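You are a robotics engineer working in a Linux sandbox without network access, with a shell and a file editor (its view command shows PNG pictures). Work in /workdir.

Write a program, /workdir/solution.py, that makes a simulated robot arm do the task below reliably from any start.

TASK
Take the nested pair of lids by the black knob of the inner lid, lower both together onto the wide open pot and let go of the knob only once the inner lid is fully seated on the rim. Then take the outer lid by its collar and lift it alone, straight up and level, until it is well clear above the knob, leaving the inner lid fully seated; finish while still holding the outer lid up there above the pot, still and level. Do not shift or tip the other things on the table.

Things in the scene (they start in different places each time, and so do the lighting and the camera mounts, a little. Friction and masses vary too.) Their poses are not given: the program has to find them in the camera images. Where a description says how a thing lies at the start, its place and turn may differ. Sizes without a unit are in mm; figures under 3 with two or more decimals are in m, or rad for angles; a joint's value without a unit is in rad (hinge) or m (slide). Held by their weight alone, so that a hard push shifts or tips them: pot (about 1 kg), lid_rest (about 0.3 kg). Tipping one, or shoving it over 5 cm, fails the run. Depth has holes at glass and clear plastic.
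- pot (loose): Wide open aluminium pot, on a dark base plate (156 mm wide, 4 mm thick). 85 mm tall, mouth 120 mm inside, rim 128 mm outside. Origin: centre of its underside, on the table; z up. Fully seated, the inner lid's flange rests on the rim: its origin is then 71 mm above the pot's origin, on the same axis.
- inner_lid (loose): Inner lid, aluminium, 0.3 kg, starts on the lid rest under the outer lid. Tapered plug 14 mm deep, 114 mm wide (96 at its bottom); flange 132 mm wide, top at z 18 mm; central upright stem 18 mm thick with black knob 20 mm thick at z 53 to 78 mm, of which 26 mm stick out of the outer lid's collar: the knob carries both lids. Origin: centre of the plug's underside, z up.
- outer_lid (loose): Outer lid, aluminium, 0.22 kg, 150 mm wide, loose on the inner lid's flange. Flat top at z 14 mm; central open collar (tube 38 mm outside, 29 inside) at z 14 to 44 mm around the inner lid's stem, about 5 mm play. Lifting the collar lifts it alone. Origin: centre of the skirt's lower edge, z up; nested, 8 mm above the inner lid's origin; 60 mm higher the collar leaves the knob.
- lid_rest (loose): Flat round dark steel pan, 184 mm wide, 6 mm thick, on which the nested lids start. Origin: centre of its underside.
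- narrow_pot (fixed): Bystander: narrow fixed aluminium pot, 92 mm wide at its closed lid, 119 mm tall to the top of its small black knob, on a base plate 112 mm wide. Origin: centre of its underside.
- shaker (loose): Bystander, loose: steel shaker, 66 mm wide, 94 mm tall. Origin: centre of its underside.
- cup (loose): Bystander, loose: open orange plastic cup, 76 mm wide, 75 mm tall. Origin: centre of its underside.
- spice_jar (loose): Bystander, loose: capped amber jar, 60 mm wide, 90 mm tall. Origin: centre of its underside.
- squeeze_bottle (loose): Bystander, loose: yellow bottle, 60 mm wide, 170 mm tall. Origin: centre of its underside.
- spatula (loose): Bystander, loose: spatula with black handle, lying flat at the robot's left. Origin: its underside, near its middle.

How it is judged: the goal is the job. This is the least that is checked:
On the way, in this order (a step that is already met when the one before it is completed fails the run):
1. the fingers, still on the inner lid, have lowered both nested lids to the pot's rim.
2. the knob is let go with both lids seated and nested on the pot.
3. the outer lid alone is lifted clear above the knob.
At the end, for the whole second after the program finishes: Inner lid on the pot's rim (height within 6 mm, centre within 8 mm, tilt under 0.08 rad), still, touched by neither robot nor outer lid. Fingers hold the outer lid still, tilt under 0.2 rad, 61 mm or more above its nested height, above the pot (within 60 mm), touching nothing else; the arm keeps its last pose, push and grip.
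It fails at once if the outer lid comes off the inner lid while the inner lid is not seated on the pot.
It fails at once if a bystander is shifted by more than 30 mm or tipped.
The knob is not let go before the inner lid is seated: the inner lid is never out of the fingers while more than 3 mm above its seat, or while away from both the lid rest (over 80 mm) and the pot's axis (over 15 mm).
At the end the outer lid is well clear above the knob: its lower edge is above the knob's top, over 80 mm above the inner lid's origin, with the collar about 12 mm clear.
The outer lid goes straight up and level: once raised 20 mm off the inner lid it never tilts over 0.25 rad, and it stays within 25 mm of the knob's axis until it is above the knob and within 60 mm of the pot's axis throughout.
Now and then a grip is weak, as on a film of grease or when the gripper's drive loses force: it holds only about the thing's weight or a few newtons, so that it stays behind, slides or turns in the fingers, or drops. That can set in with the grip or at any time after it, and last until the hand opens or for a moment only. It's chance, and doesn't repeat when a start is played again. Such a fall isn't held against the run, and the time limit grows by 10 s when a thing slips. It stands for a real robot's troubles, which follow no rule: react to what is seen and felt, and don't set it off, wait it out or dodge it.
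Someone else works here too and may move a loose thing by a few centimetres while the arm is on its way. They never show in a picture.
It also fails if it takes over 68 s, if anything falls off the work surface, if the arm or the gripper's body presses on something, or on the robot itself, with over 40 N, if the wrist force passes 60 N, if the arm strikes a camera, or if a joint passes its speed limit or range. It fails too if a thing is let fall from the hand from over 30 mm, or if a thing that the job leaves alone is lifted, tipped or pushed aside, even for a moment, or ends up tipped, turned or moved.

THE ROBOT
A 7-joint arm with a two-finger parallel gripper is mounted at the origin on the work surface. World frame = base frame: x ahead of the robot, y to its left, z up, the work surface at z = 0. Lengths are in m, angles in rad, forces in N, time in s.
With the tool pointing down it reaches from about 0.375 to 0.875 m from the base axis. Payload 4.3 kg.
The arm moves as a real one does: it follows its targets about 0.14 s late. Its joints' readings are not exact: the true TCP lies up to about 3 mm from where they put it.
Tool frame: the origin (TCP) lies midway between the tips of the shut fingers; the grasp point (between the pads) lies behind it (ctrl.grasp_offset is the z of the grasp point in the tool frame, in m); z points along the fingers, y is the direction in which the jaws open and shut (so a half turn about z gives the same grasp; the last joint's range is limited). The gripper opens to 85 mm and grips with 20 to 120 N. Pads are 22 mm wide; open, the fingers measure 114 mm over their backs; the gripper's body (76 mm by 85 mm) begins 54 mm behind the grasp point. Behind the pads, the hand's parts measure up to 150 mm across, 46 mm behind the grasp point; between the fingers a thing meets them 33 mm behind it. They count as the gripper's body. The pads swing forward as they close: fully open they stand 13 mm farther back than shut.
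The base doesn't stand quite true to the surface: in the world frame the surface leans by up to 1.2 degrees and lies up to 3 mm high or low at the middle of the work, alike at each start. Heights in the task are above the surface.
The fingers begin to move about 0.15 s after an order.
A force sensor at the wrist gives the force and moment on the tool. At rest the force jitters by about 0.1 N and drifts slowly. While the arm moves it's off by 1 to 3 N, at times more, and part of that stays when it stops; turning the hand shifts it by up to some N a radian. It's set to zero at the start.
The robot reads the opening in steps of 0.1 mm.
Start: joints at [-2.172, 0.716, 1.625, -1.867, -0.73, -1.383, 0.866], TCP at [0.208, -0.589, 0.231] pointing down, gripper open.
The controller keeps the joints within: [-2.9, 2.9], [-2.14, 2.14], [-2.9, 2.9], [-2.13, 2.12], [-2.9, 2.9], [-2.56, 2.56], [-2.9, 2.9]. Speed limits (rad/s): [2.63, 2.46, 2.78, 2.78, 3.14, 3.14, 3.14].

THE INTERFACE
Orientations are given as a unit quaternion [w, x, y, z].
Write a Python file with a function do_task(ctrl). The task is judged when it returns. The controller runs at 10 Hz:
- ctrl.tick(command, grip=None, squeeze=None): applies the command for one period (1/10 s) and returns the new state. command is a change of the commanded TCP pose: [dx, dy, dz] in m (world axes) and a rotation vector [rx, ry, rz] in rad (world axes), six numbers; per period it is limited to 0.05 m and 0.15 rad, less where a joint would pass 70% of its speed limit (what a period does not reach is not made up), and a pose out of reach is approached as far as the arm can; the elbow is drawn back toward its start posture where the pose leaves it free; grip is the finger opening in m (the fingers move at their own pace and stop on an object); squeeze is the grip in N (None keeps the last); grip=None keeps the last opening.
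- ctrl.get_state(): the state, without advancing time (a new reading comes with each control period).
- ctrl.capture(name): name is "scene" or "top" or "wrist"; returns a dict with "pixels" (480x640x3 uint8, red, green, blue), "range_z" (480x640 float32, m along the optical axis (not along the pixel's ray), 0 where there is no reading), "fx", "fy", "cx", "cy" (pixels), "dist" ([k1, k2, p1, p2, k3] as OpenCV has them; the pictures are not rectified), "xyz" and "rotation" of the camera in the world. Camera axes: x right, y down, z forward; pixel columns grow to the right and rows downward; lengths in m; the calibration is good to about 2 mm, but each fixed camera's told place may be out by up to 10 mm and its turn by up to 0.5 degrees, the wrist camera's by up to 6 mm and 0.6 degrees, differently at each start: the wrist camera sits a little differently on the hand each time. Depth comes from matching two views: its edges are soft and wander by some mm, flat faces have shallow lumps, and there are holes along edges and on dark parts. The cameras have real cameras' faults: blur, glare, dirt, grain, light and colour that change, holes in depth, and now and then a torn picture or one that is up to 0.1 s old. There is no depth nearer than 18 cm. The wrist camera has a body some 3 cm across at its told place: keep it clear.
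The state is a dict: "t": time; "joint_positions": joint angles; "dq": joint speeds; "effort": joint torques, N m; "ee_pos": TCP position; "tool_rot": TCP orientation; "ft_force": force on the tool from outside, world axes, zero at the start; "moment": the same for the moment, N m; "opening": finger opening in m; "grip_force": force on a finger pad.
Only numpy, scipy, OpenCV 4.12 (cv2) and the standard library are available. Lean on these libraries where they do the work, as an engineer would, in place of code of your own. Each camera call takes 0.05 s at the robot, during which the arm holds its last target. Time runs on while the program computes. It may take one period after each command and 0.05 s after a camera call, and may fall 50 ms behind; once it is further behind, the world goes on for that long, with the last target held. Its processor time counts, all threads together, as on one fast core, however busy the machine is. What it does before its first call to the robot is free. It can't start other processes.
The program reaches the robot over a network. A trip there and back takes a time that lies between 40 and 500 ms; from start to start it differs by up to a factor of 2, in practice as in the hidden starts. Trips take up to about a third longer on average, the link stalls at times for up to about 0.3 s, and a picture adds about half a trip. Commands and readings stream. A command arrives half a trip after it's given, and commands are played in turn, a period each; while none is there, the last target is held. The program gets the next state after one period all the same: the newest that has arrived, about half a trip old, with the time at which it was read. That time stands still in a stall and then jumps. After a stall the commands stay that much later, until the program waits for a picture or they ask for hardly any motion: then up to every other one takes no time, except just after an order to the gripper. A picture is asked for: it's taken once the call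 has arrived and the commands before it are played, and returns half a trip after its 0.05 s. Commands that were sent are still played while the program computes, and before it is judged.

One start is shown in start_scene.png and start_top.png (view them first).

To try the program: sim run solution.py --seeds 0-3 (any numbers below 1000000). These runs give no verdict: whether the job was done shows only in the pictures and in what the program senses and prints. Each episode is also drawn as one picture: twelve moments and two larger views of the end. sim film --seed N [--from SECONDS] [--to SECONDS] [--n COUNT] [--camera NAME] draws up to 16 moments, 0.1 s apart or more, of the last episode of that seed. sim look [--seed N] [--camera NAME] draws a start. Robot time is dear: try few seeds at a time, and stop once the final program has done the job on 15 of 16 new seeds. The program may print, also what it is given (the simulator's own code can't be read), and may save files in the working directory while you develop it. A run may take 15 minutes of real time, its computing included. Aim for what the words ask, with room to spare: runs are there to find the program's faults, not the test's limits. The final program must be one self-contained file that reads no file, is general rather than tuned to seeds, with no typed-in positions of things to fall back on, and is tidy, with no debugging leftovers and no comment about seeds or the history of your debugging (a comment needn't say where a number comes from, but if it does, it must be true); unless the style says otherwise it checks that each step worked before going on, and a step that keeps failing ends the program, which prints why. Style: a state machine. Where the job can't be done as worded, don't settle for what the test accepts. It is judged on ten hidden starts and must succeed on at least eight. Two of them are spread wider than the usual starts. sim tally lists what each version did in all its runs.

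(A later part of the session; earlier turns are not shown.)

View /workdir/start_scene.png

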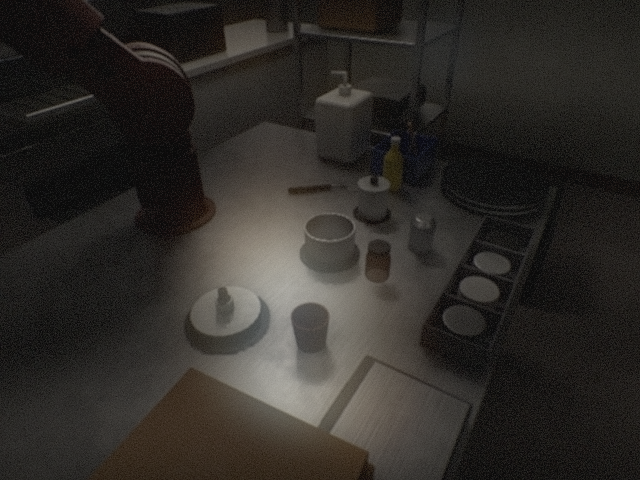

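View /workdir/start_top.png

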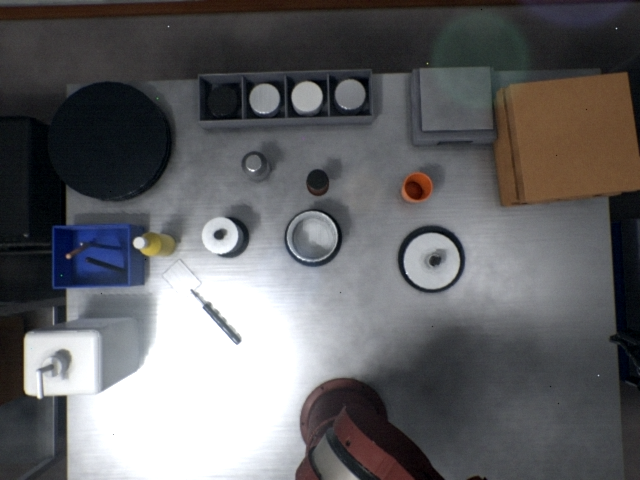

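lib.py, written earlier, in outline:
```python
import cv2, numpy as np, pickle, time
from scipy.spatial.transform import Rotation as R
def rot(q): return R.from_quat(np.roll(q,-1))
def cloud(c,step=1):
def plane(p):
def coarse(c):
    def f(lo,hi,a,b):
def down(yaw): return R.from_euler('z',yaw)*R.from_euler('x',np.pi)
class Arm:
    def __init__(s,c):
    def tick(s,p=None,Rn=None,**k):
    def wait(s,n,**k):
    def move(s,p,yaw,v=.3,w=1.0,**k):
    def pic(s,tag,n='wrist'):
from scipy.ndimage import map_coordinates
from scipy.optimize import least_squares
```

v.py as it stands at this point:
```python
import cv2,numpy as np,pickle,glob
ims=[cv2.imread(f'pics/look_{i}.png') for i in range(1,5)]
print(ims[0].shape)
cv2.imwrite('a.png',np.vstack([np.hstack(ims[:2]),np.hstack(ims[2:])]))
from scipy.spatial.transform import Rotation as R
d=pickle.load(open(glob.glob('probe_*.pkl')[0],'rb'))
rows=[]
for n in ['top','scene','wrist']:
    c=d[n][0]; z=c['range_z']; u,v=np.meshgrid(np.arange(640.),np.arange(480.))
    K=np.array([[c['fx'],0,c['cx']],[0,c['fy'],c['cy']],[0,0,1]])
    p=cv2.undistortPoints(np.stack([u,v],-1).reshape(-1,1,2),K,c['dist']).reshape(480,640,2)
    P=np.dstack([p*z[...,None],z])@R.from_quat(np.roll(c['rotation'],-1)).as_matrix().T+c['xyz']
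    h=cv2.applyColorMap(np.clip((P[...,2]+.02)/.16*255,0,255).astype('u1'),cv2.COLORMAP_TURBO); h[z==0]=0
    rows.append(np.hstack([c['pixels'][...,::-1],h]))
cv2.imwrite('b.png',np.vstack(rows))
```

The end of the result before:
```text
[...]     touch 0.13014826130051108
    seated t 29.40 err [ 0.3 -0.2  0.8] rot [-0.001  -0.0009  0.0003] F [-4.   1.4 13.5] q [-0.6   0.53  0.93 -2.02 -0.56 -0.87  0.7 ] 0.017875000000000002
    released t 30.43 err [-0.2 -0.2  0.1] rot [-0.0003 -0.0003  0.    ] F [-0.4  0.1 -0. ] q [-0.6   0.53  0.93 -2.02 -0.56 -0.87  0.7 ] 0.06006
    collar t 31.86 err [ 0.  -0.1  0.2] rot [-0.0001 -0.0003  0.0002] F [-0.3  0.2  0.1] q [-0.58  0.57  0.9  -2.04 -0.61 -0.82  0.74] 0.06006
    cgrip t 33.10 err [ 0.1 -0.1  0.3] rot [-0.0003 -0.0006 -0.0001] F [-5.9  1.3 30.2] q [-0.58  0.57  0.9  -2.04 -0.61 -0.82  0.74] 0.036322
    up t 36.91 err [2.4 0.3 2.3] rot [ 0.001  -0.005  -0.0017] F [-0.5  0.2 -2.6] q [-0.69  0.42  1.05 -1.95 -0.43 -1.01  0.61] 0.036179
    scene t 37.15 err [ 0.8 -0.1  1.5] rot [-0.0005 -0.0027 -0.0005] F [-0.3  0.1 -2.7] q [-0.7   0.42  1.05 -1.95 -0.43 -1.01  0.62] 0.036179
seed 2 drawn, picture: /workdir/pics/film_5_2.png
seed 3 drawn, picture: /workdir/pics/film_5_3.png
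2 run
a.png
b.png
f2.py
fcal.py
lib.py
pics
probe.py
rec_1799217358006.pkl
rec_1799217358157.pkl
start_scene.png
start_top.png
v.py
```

```bash
cd /workdir; cat > v.py <<'E'
from lib import *
import glob,sys
pics,log=pickle.load(open(sorted(glob.glob('rec_*'))[-1],'rb'))
rows=[]
for tag,c,st,p in pics:
    if tag in('pot','lid0','hover','around','test','held','pre','prelow','over','low','released','up'):
        P,ok=cloud(c);h=cv2.applyColorMap(np.clip((P[...,2]+.02)/.24*255,0,255).astype('u1'),cv2.COLORMAP_TURBO); h[~ok]=0
        im=c['pixels'][...,::-1].copy();cv2.putText(im,tag,(5,25),0,1,(0,255,255),2);rows.append(np.hstack([im,h]))
for n,r in (('a',rows[:6]),('b',rows[6:])):
    cv2.imwrite(n+'.png',cv2.resize(np.vstack([np.hstack(r[k:k+2]) for k in (0,2,4)]),None,fx=.75,fy=.75,interpolation=cv2.INTER_AREA))
for p,s in log:
    if 9.3<s['t']<13 or 27.5<s['t']<37: print('%.2f'%s['t'],np.round(p[2]*1e3,2),np.round((s['ee_pos']-p)*1e3,2),np.round(s['ft_force'],1),np.round(s['moment'],2),round(s['opening']*1e3,1),round(s['grip_force'],1),np.abs(s['dq']).max().round(3))
E
python3 v.py
```

View /workdir/a.png

View /workdir/b.png

```text
Traceback (most recent call last):
  File "/workdir/v.py", line 10, in <module>
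    cv2.imwrite(n+'.png',cv2.resize(np.vstack([np.hstack(r[k:k+2]) for k in (0,2,4)]),None,fx=.75,fy=.75,interpolation=cv2.INTER_AREA))
                                               ~~~~~~~~~^^^^^^^^^^
ValueError: need at least one array to concatenate
```

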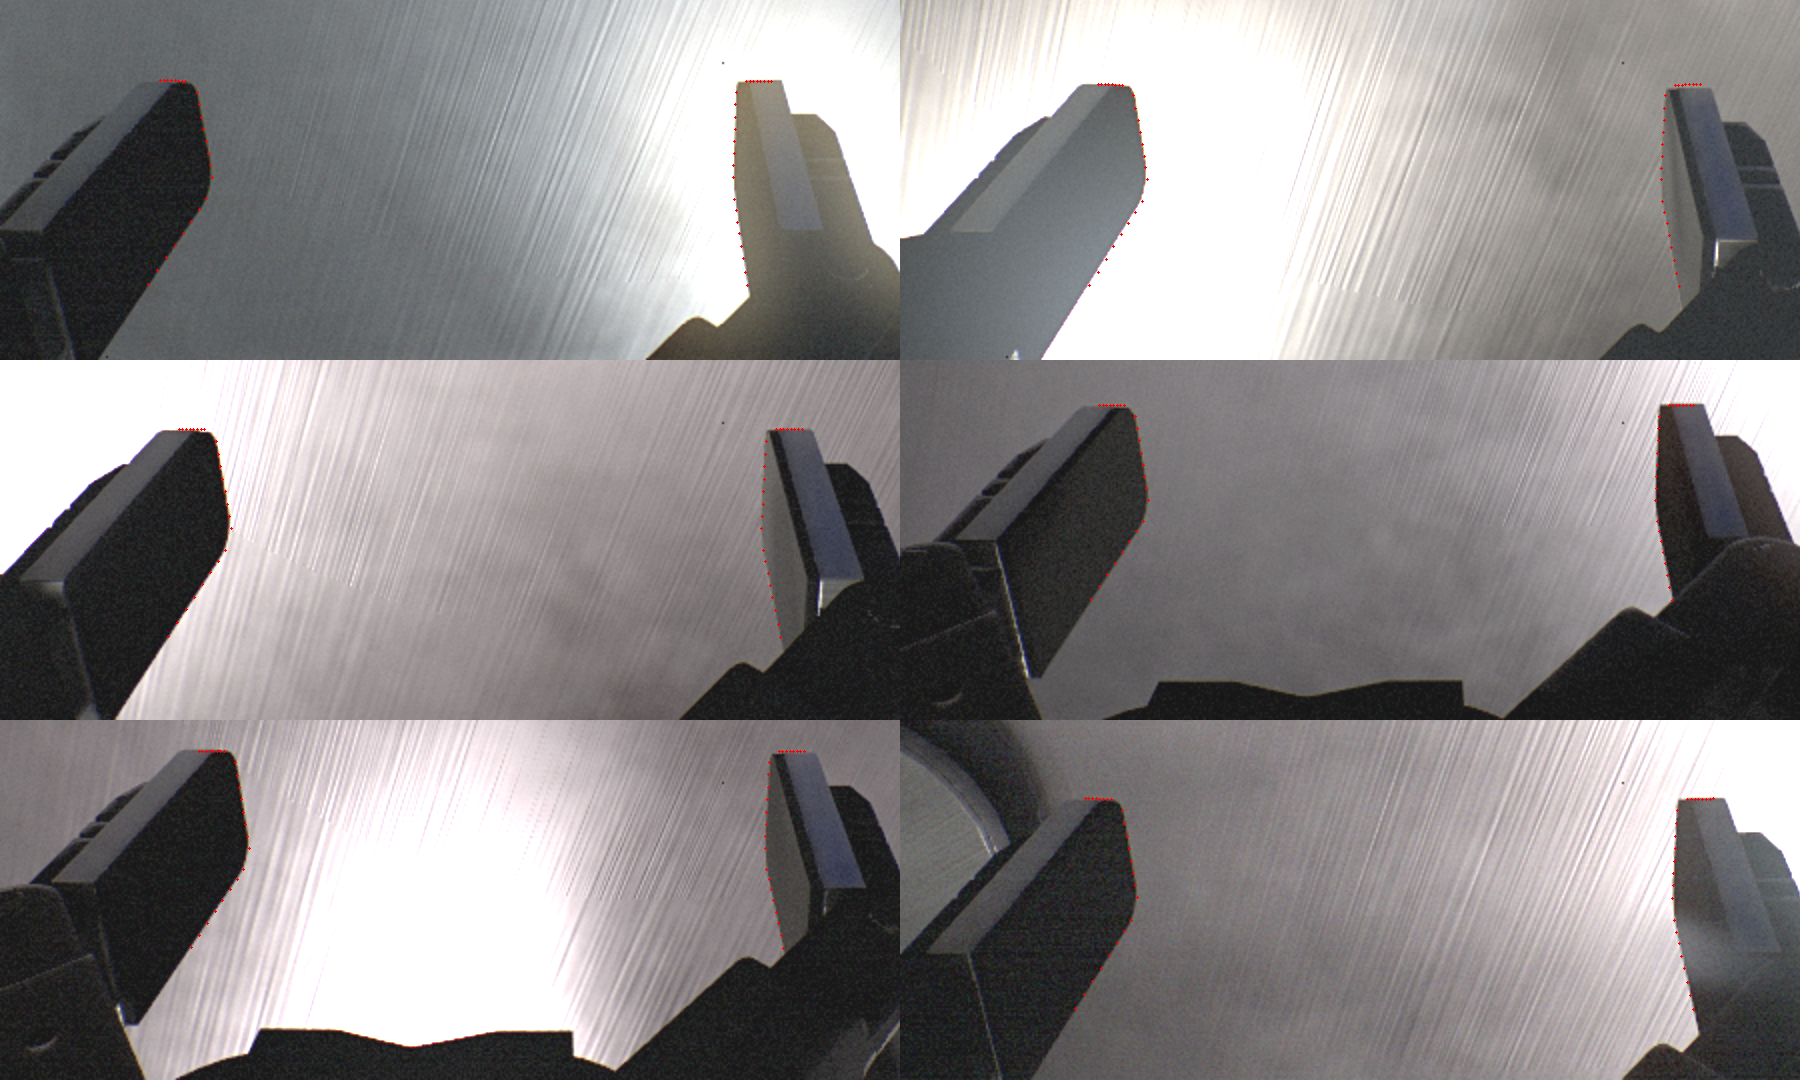

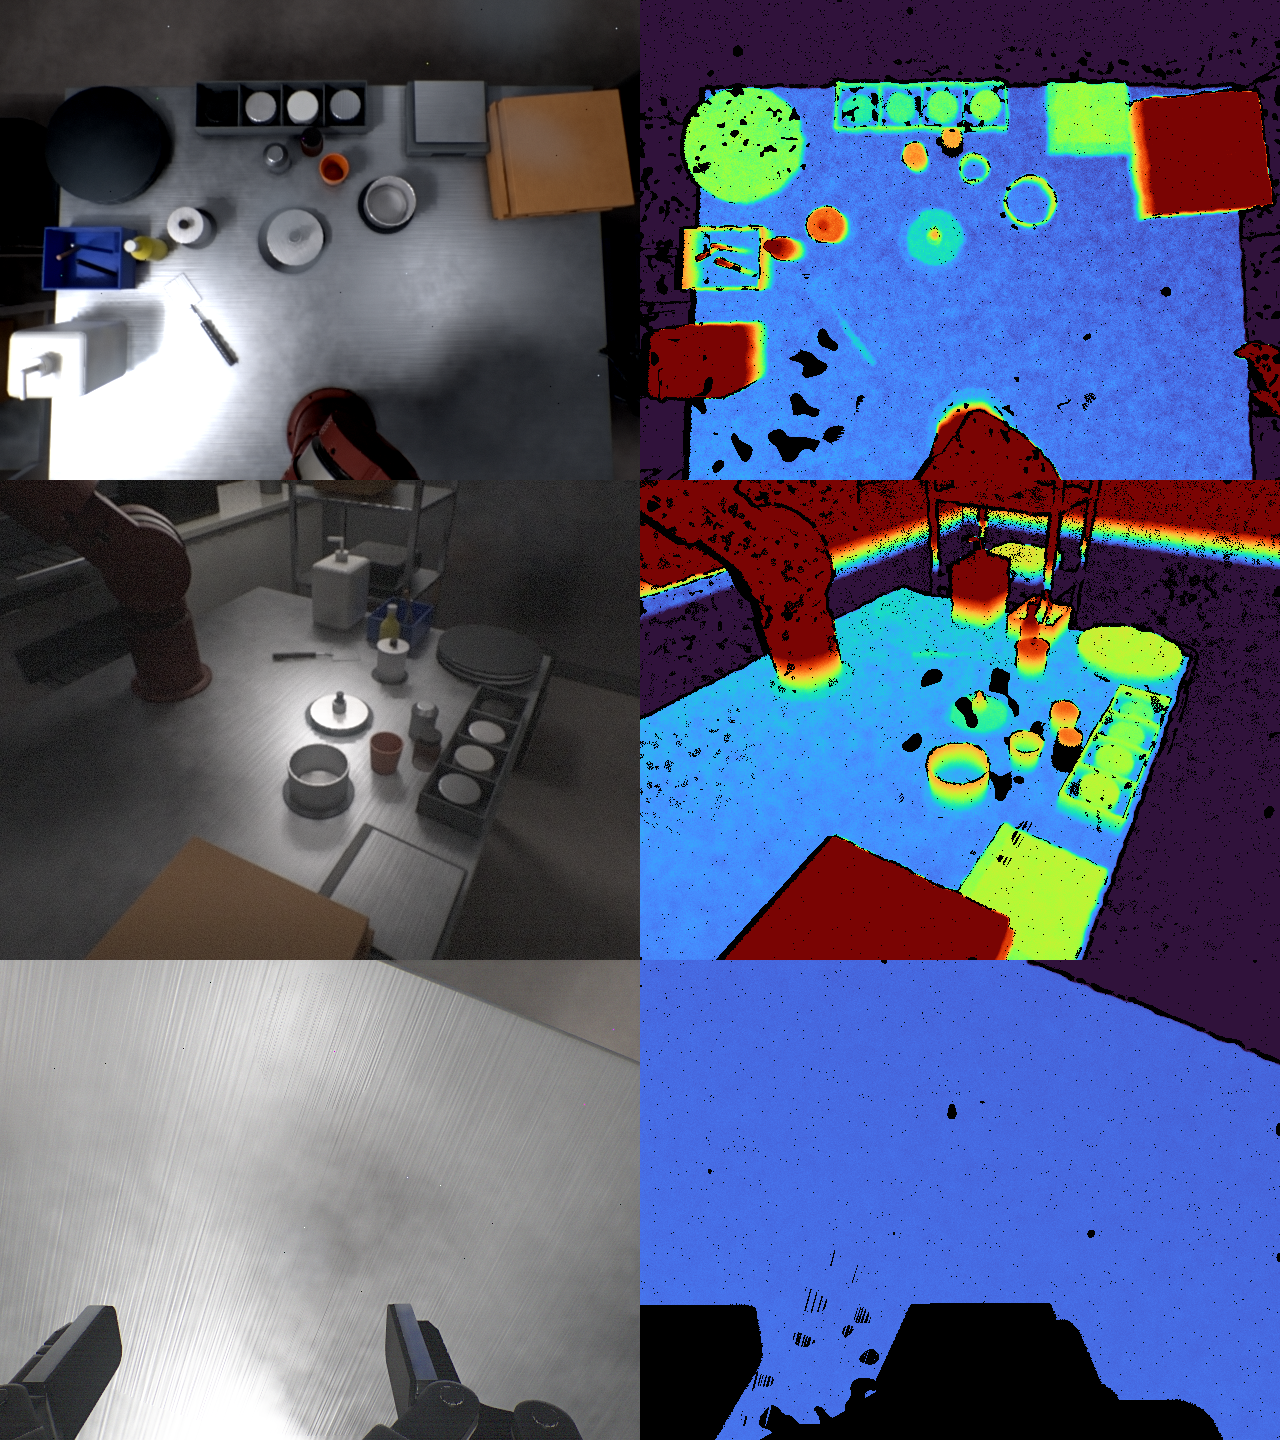

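```bash
cd /workdir; sed -i "s/sorted(glob.glob('rec_\*'))\[-1\]/sorted(glob.glob('rec_*'))[0]/" v.py; python3 v.py
```

View /workdir/a.png

View /workdir/b.png

```text
9.37 64.36 [ 0.58 -0.78 19.91] [-1.1  0.  -0. ] [-0.    0.01  0.  ] 50.1 0.0 0.15
9.46 62.09 [-0.43 -0.5  13.39] [-0.9 -0.4 -0.1] [0.   0.01 0.  ] 50.1 0.0 0.152
9.56 62.09 [-0.76 -0.23  5.62] [-0.6 -0.8  0.1] [-0. -0.  0.] 50.1 0.0 0.115
9.68 62.09 [-0.81 -0.16  0.62] [-0.7 -0.5 -0.4] [-0.01  0.   -0.01] 50.1 0.0 0.044
9.78 62.09 [-0.55  0.01 -0.1 ] [-0.8 -0.2 -0. ] [-0.    0.01  0.  ] 50.1 0.0 0.008
9.88 62.09 [-0.45  0.25 -0.09] [-0.9 -0.2 -0.2] [-0.    0.01 -0.  ] 50.1 0.0 0.004
10.22 62.09 [-0.12 -0.33 -0.14] [-0.7 -0.3 -0.1] [-0.01  0.01 -0.  ] 50.1 0.0 0.006
10.32 62.09 [ 0.12 -0.43  0.2 ] [-1.  -0.2 -0.3] [ 0.    0.01 -0.01] 50.1 0.0 0.007
10.43 62.09 [ 0.22 -0.32  0.4 ] [-0.9 -0.3 -0.4] [-0.01  0.01  0.01] 45.3 0.0 0.005
10.53 62.09 [0.18 0.02 0.49] [-0.9  0.  -0.3] [ 0.    0.01 -0.  ] 30.5 0.0 0.006
10.62 62.09 [ 0.21 -0.04  0.52] [-6.5 -0.5 27.2] [-0.04  1.1  -0.01] 18.0 57.9 0.004
10.72 62.09 [ 0.27 -0.03  0.68] [-2.1 -0.4  1.6] [-0.01  0.28 -0.  ] 17.9 58.5 0.004
10.82 62.09 [ 0.31 -0.02  0.62] [-4.8 -1.  13.7] [-0.15  0.75  0.01] 17.9 59.6 0.003
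10.92 62.09 [ 0.35 -0.02  0.64] [-3.7 -1.   9.3] [-0.12  0.56  0.  ] 17.9 59.4 0.007
11.03 62.09 [ 0.4  -0.01  0.64] [-3.9 -0.6 10.7] [-0.08  0.63  0.01] 17.9 59.4 0.006
11.08 62.09 [ 0.42 -0.01  0.64] [-3.6 -0.5 10. ] [-0.06  0.61  0.01] 17.9 59.4 0.005
11.22 62.09 [ 0.47 -0.    0.64] [-3.8 -0.4 10.1] [-0.03  0.61  0.01] 17.9 59.3 0.005
11.32 62.09 [ 0.5  -0.    0.64] [-3.8 -0.5  9.6] [-0.02  0.61  0.  ] 17.9 59.3 0.003
11.65 63.75 [ 0.59  0.   -1.02] [-3.8 -0.2  9.4] [0.02 0.59 0.01] 17.9 59.2 0.002
11.75 67.72 [ 0.6  -0.   -4.97] [-3.   0.4  5.6] [0.13 0.44 0.  ] 17.9 59.0 0.003
11.86 72.46 [ 0.82 -0.17 -9.27] [-0.3 -0.1 -6. ] [-0.   -0.03  0.01] 17.9 58.7 0.03
11.95 76.42 [ -0.28  -0.34 -12.08] [-0.2 -0.2 -6.2] [-0.05 -0.01 -0.  ] 17.9 58.7 0.103
12.06 78.09 [-2.3   1.15 -9.85] [-0.9  0.1 -5.9] [0.03 0.03 0.  ] 17.9 58.7 0.096
12.15 78.09 [-2.79  1.6  -4.84] [-1.1 -0.2 -5.1] [-0.    0.05  0.  ] 17.9 58.7 0.088
12.25 78.09 [-1.5   1.64 -0.5 ] [-0.8  0.1 -4.6] [0.02 0.02 0.  ] 17.9 58.7 0.039
12.35 78.09 [0.07 0.79 0.93] [-0.4 -0.  -5.3] [-0.02 -0.01  0.  ] 17.9 58.7 0.022
12.45 78.09 [0.54 0.28 1.11] [-0.6 -0.3 -5.4] [-0.01 -0.    0.01] 17.9 58.7 0.006
12.55 78.09 [0.37 0.25 1.08] [-0.9 -0.3 -5.5] [-0.01  0.02 -0.  ] 17.9 58.7 0.004
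12.88 79.79 [ 0.17  0.26 -0.66] [-0.8  0.  -5.6] [0.   0.02 0.  ] 17.9 58.7 0.002
12.97 84.62 [ 0.14  0.27 -5.48] [-0.6  0.  -5.6] [-0.01  0.02  0.  ] 17.9 58.7 0.007
27.56 127.08 [ 0.12 -0.19  0.78] [-0.4  0.3 -5.7] [0.   0.01 0.  ] 17.9 58.7 0.005
27.65 126.93 [ 0.13 -0.19  0.79] [-0.6 -0.1 -5.6] [0. 0. 0.] 17.9 58.7 0.005
27.76 126.78 [ 0.13 -0.18  0.78] [-0.3 -0.1 -5.6] [ 0.    0.01 -0.  ] 17.9 58.7 0.003
27.87 126.63 [ 0.13 -0.18  0.77] [-0.6 -0.1 -5.4] [-0.    0.01 -0.  ] 17.9 58.7 0.005
27.97 126.48 [ 0.12 -0.18  0.76] [-0.1 -0.1 -5.4] [0.   0.01 0.  ] 17.9 58.7 0.005
28.06 126.33 [ 0.12 -0.19  0.78] [-0.4  0.1 -5.5] [0.   0.01 0.  ] 17.9 58.7 0.005
28.16 126.18 [ 0.12 -0.19  0.77] [-0.4 -0.1 -5.5] [-0.    0.02  0.  ] 17.9 58.7 0.003
28.25 126.03 [ 0.15 -0.18  0.81] [-0.4  0.1 -3.7] [-0.    0.03  0.  ] 17.9 58.9 0.006
28.36 125.88 [ 0.2  -0.18  0.9 ] [-2.4  0.5  3.4] [ 0.05  0.34 -0.01] 17.9 59.5 0.007
28.47 125.88 [ 0.23 -0.2   0.88] [-2.8  1.1  7.6] [ 0.18  0.46 -0.01] 17.9 60.0 0.006
28.57 125.88 [ 0.26 -0.22  0.84] [-3.7  1.2 12.6] [ 0.21  0.66 -0.01] 17.9 60.6 0.003
28.66 125.88 [ 0.28 -0.23  0.83] [-3.8  1.  13.2] [ 0.21  0.68 -0.01] 17.9 60.7 0.003
28.75 125.88 [ 0.29 -0.22  0.83] [-3.9  1.2 13.4] [ 0.23  0.71 -0.01] 17.9 60.8 0.002
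28.87 125.88 [ 0.29 -0.22  0.83] [-4.1  1.3 13.4] [ 0.24  0.71 -0.01] 17.9 60.8 0.002
28.97 125.88 [ 0.29 -0.22  0.83] [-4.1  1.1 13.4] [ 0.24  0.71 -0.  ] 17.9 60.8 0.004
29.06 125.88 [ 0.29 -0.22  0.83] [-4.1  1.4 13.2] [ 0.24  0.7  -0.  ] 17.9 60.8 0.002
29.17 125.88 [ 0.29 -0.22  0.83] [-3.9  1.2 13.4] [ 0.24  0.71 -0.  ] 17.9 60.8 0.002
29.50 125.88 [ 0.29 -0.23  0.83] [-4.1  1.2 13.4] [0.23 0.71 0.  ] 17.9 60.8 0.005
29.59 125.88 [ 0.29 -0.22  0.83] [-3.9  1.2 13.5] [ 0.24  0.71 -0.  ] 17.9 60.8 0.001
29.68 125.88 [ 0.3  -0.2   0.77] [-1.  -0.1 -1.2] [-0.01  0.06 -0.  ] 20.3 0.2 0.012
29.79 125.88 [0.62 0.12 0.64] [-0.4  0.1 -0.2] [ 0. -0.  0.] 36.0 0.0 0.006
29.89 125.88 [0.56 0.15 0.5 ] [-0.3  0.   0.1] [0. 0. 0.] 51.1 0.0 0.002
29.99 125.88 [ 0.47 -0.09  0.42] [-0.4  0.   0.1] [-0.  0.  0.] 59.9 0.0 0.007
30.09 125.88 [ 0.15 -0.22  0.27] [-0.3 -0.1  0.1] [ 0.  0. -0.] 60.1 0.0 0.005
30.20 125.88 [-0.16 -0.23  0.13] [-0.5 -0.1 -0.1] [ 0. -0. -0.] 60.1 0.0 0.002
30.53 124.84 [-0.17 -0.24  1.17] [-0.4 -0.   0.1] [-0.  0. -0.] 60.1 0.0 0.002
30.63 122.09 [-0.17 -0.23  3.91] [-0.4  0.1  0.2] [ 0.  0. -0.] 60.1 0.0 0.004
30.73 118.21 [ 0.15 -0.42  7.49] [-0.4 -0.1  0.3] [-0.    0.01 -0.  ] 60.1 0.0 0.029
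30.83 113.75 [ 0.64 -0.44  9.98] [-0.5  0.2  0.6] [ 0.   -0.   -0.01] 60.1 0.0 0.059
30.89 109.3 [ 0.48 -0.49 12.47] [ 0.1 -0.1  0.2] [-0.    0.01 -0.  ] 60.1 0.0 0.074
31.02 105.42 [-0.11 -0.41 10.49] [-0.4  0.3  0. ] [ 0. -0.  0.] 60.1 0.0 0.082
31.12 102.67 [-0.35 -0.22  9.29] [-0.6 -0.1  0. ] [ 0.    0.01 -0.01] 60.1 0.0 0.082
31.22 101.63 [-0.15 -0.03  6.42] [-0.7  0.5  0.1] [ 0.01 -0.   -0.  ] 60.1 0.0 0.086
31.32 101.63 [-0.11 -0.08  3.06] [-0.3 -0.  -0.4] [ 0.  0. -0.] 60.1 0.0 0.06
31.43 101.63 [-0.31 -0.14  0.61] [-0.3  0.2 -0.3] [-0.    0.01 -0.  ] 60.1 0.0 0.022
31.52 101.63 [-0.2  -0.08  0.19] [-0.3  0.6 -0.2] [ 0.  0. -0.] 60.1 0.0 0.005
31.63 101.63 [-0.07 -0.06  0.21] [-0.3  0.4 -0.1] [ 0.    0.01 -0.  ] 60.1 0.0 0.003
31.96 101.63 [ 0.02 -0.07  0.22] [-0.2  0.  -0.2] [-0.  0. -0.] 60.1 0.0 0.004
32.06 101.63 [ 0.03 -0.06  0.22] [-0.5  0.3 -0. ] [ 0.01  0.   -0.01] 60.1 0.0 0.003
32.16 101.63 [ 0.02 -0.06  0.22] [-0.3  0.1 -0.3] [0. 0. 0.] 56.5 0.0 0.004
32.26 101.63 [ 0.03 -0.07  0.22] [-0.5  0.1 -0.2] [ 0.01  0.01 -0.  ] 41.8 0.0 0.002
32.37 101.63 [ 0.14 -0.12  0.3 ] [-6.   1.1 30. ] [ 0.25  1.   -0.15] 36.3 37.5 0.003
32.47 101.63 [ 0.15 -0.11  0.3 ] [-6.   1.6 30.3] [ 0.29  1.01 -0.14] 36.3 37.5 0.003
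32.57 101.63 [ 0.14 -0.12  0.29] [-6.1  1.4 30.3] [ 0.3   1.01 -0.14] 36.3 37.5 0.002
32.67 101.63 [ 0.14 -0.12  0.29] [-6.   1.3 30.1] [ 0.29  1.01 -0.14] 36.3 37.5 0.002
32.77 101.63 [ 0.14 -0.11  0.29] [-6.   1.4 30.2] [ 0.29  1.01 -0.14] 36.3 37.5 0.003
32.87 101.63 [ 0.14 -0.11  0.3 ] [-6.2  1.1 30. ] [ 0.29  1.01 -0.14] 36.3 37.5 0.002
33.19 101.93 [ 0.14 -0.11 -0.01] [-6.2  1.2 30. ] [ 0.29  1.   -0.14] 36.3 37.5 0.002
33.29 102.82 [ 0.14 -0.11 -0.9 ] [-6.   1.4 30.1] [ 0.29  1.01 -0.15] 36.3 37.5 0.003
33.40 104.26 [ 0.14 -0.1  -2.33] [-6.2  1.3 30.2] [ 0.29  1.01 -0.14] 36.3 37.5 0.002
33.49 106.19 [ 0.16 -0.12 -4.23] [-5.   1.4 25.1] [ 0.3   0.81 -0.12] 36.3 37.1 0.005
33.60 108.59 [ 0.34 -0.28 -6.19] [-0.4  0.  -2.8] [ 0.01 -0.   -0.  ] 36.2 40.2 0.028
33.70 111.42 [ 0.13  0.18 -7.95] [ 0.   0.3 -2.8] [ 0.   -0.02  0.  ] 36.2 40.2 0.073
33.78 114.62 [-1.48  0.94 -9.31] [-0.3  0.4 -2.8] [ 0.01  0.02 -0.  ] 36.2 40.2 0.081
33.89 118.17 [-2.59  1.23 -9.52] [-1.   0.3 -3.1] [ 0.02  0.03 -0.01] 36.2 40.2 0.059
33.98 122.02 [ -2.06   0.77 -10.5 ] [-0.4  0.3 -2.7] [ 0.01  0.02 -0.  ] 36.2 40.2 0.066
34.10 126.13 [-0.65 -0.22 -9.81] [-0.1 -0.1 -2.8] [-0.01  0.    0.  ] 36.2 40.2 0.083
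34.20 130.47 [ -0.02  -0.43 -10.21] [-0.  -0.2 -2.7] [-0.01  0.   -0.  ] 36.2 40.2 0.082
34.30 134.98 [-1.000e-02 -3.200e-01 -1.071e+01] [ 0.  -0.1 -2.7] [ 0.    0.01 -0.  ] 36.2 40.2 0.092
34.40 139.64 [ -0.09  -0.2  -11.13] [-0.7 -0.1 -3.1] [ 0.01  0.01 -0.01] 36.2 40.2 0.092
34.50 144.39 [ 1.000e-02 -2.000e-01 -1.137e+01] [-0.5  0.2 -2.7] [0.   0.01 0.  ] 36.2 40.2 0.093
34.60 149.21 [  0.14  -0.23 -11.54] [-0.3  0.3 -2.7] [ 0.01  0.01 -0.  ] 36.2 40.2 0.098
34.70 154.05 [  0.17  -0.23 -11.67] [-0.3  0.1 -2.7] [0. 0. 0.] 36.2 40.2 0.095
34.79 158.86 [  0.14  -0.22 -12.13] [-0.5  0.2 -2.9] [0.   0.01 0.01] 36.2 40.2 0.096
34.89 163.62 [  0.14  -0.21 -12.07] [ 0.1  0.6 -2.2] [ 0.    0.01 -0.  ] 36.2 40.2 0.096
34.99 168.28 [  0.15  -0.22 -11.9 ] [-0.1  0.2 -2.8] [ 0.  0. -0.] 36.2 40.2 0.095
35.09 172.79 [  0.17  -0.22 -11.61] [-0.7  0.1 -2.4] [ 0.01  0.01 -0.  ] 36.2 40.2 0.089
35.20 177.12 [  0.17  -0.22 -10.85] [-0.4  0.  -3. ] [ 0.    0.01 -0.  ] 36.2 40.2 0.089
35.30 181.24 [  0.17  -0.21 -10.39] [-0.4  0.4 -2.2] [0.   0.01 0.  ] 36.2 40.2 0.085
35.40 185.09 [ 0.17 -0.21 -9.82] [-0.4  0.5 -2.6] [ 0.    0.01 -0.  ] 36.2 40.2 0.08
35.50 188.63 [ 0.17 -0.22 -9.15] [-0.8  0.  -2.7] [-0.    0.01  0.  ] 36.2 40.2 0.076
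35.59 191.84 [ 0.18 -0.21 -8.69] [-0.3  0.1 -2.6] [0.   0.01 0.  ] 36.2 40.2 0.078
35.70 194.66 [ 0.18 -0.17 -7.49] [-0.2  0.  -2.5] [0.01 0.   0.  ] 36.2 40.2 0.066
35.80 197.06 [ 0.18 -0.16 -6.52] [-0.3 -0.  -2.7] [0.01 0.01 0.  ] 36.2 40.2 0.066
35.89 199.0 [ 0.18 -0.18 -5.69] [-0.5  0.1 -2.7] [0. 0. 0.] 36.2 40.2 0.057
35.98 200.43 [ 0.18 -0.2  -4.68] [-0.5  0.2 -2.4] [-0.    0.01 -0.  ] 36.2 40.2 0.057
36.08 201.32 [ 0.17 -0.19 -3.33] [-0.3  0.4 -2.5] [ 0.01  0.01 -0.  ] 36.2 40.2 0.051
36.20 201.63 [ 0.18 -0.18 -1.61] [-0.4  0.5 -2.6] [ 0.    0.01 -0.  ] 36.2 40.2 0.049
36.30 201.63 [ 0.17 -0.19 -0.45] [-0.2  0.3 -2.6] [ 0.01  0.02 -0.  ] 36.2 40.2 0.044
36.40 201.63 [ 0.23 -0.11  0.21] [-0.5 -0.  -2.9] [-0.    0.01 -0.  ] 36.2 40.2 0.042
36.50 201.63 [0.43 0.14 0.6 ] [-0.6  0.  -2.5] [ 0.    0.01 -0.01] 36.2 40.2 0.038
36.60 201.63 [0.7  0.44 0.98] [-0.6  0.1 -2.7] [-0.  0. -0.] 36.2 40.2 0.037
36.69 201.63 [0.94 0.74 1.31] [-0.7  0.2 -3. ] [ 0.    0.02 -0.  ] 36.2 40.2 0.037
```

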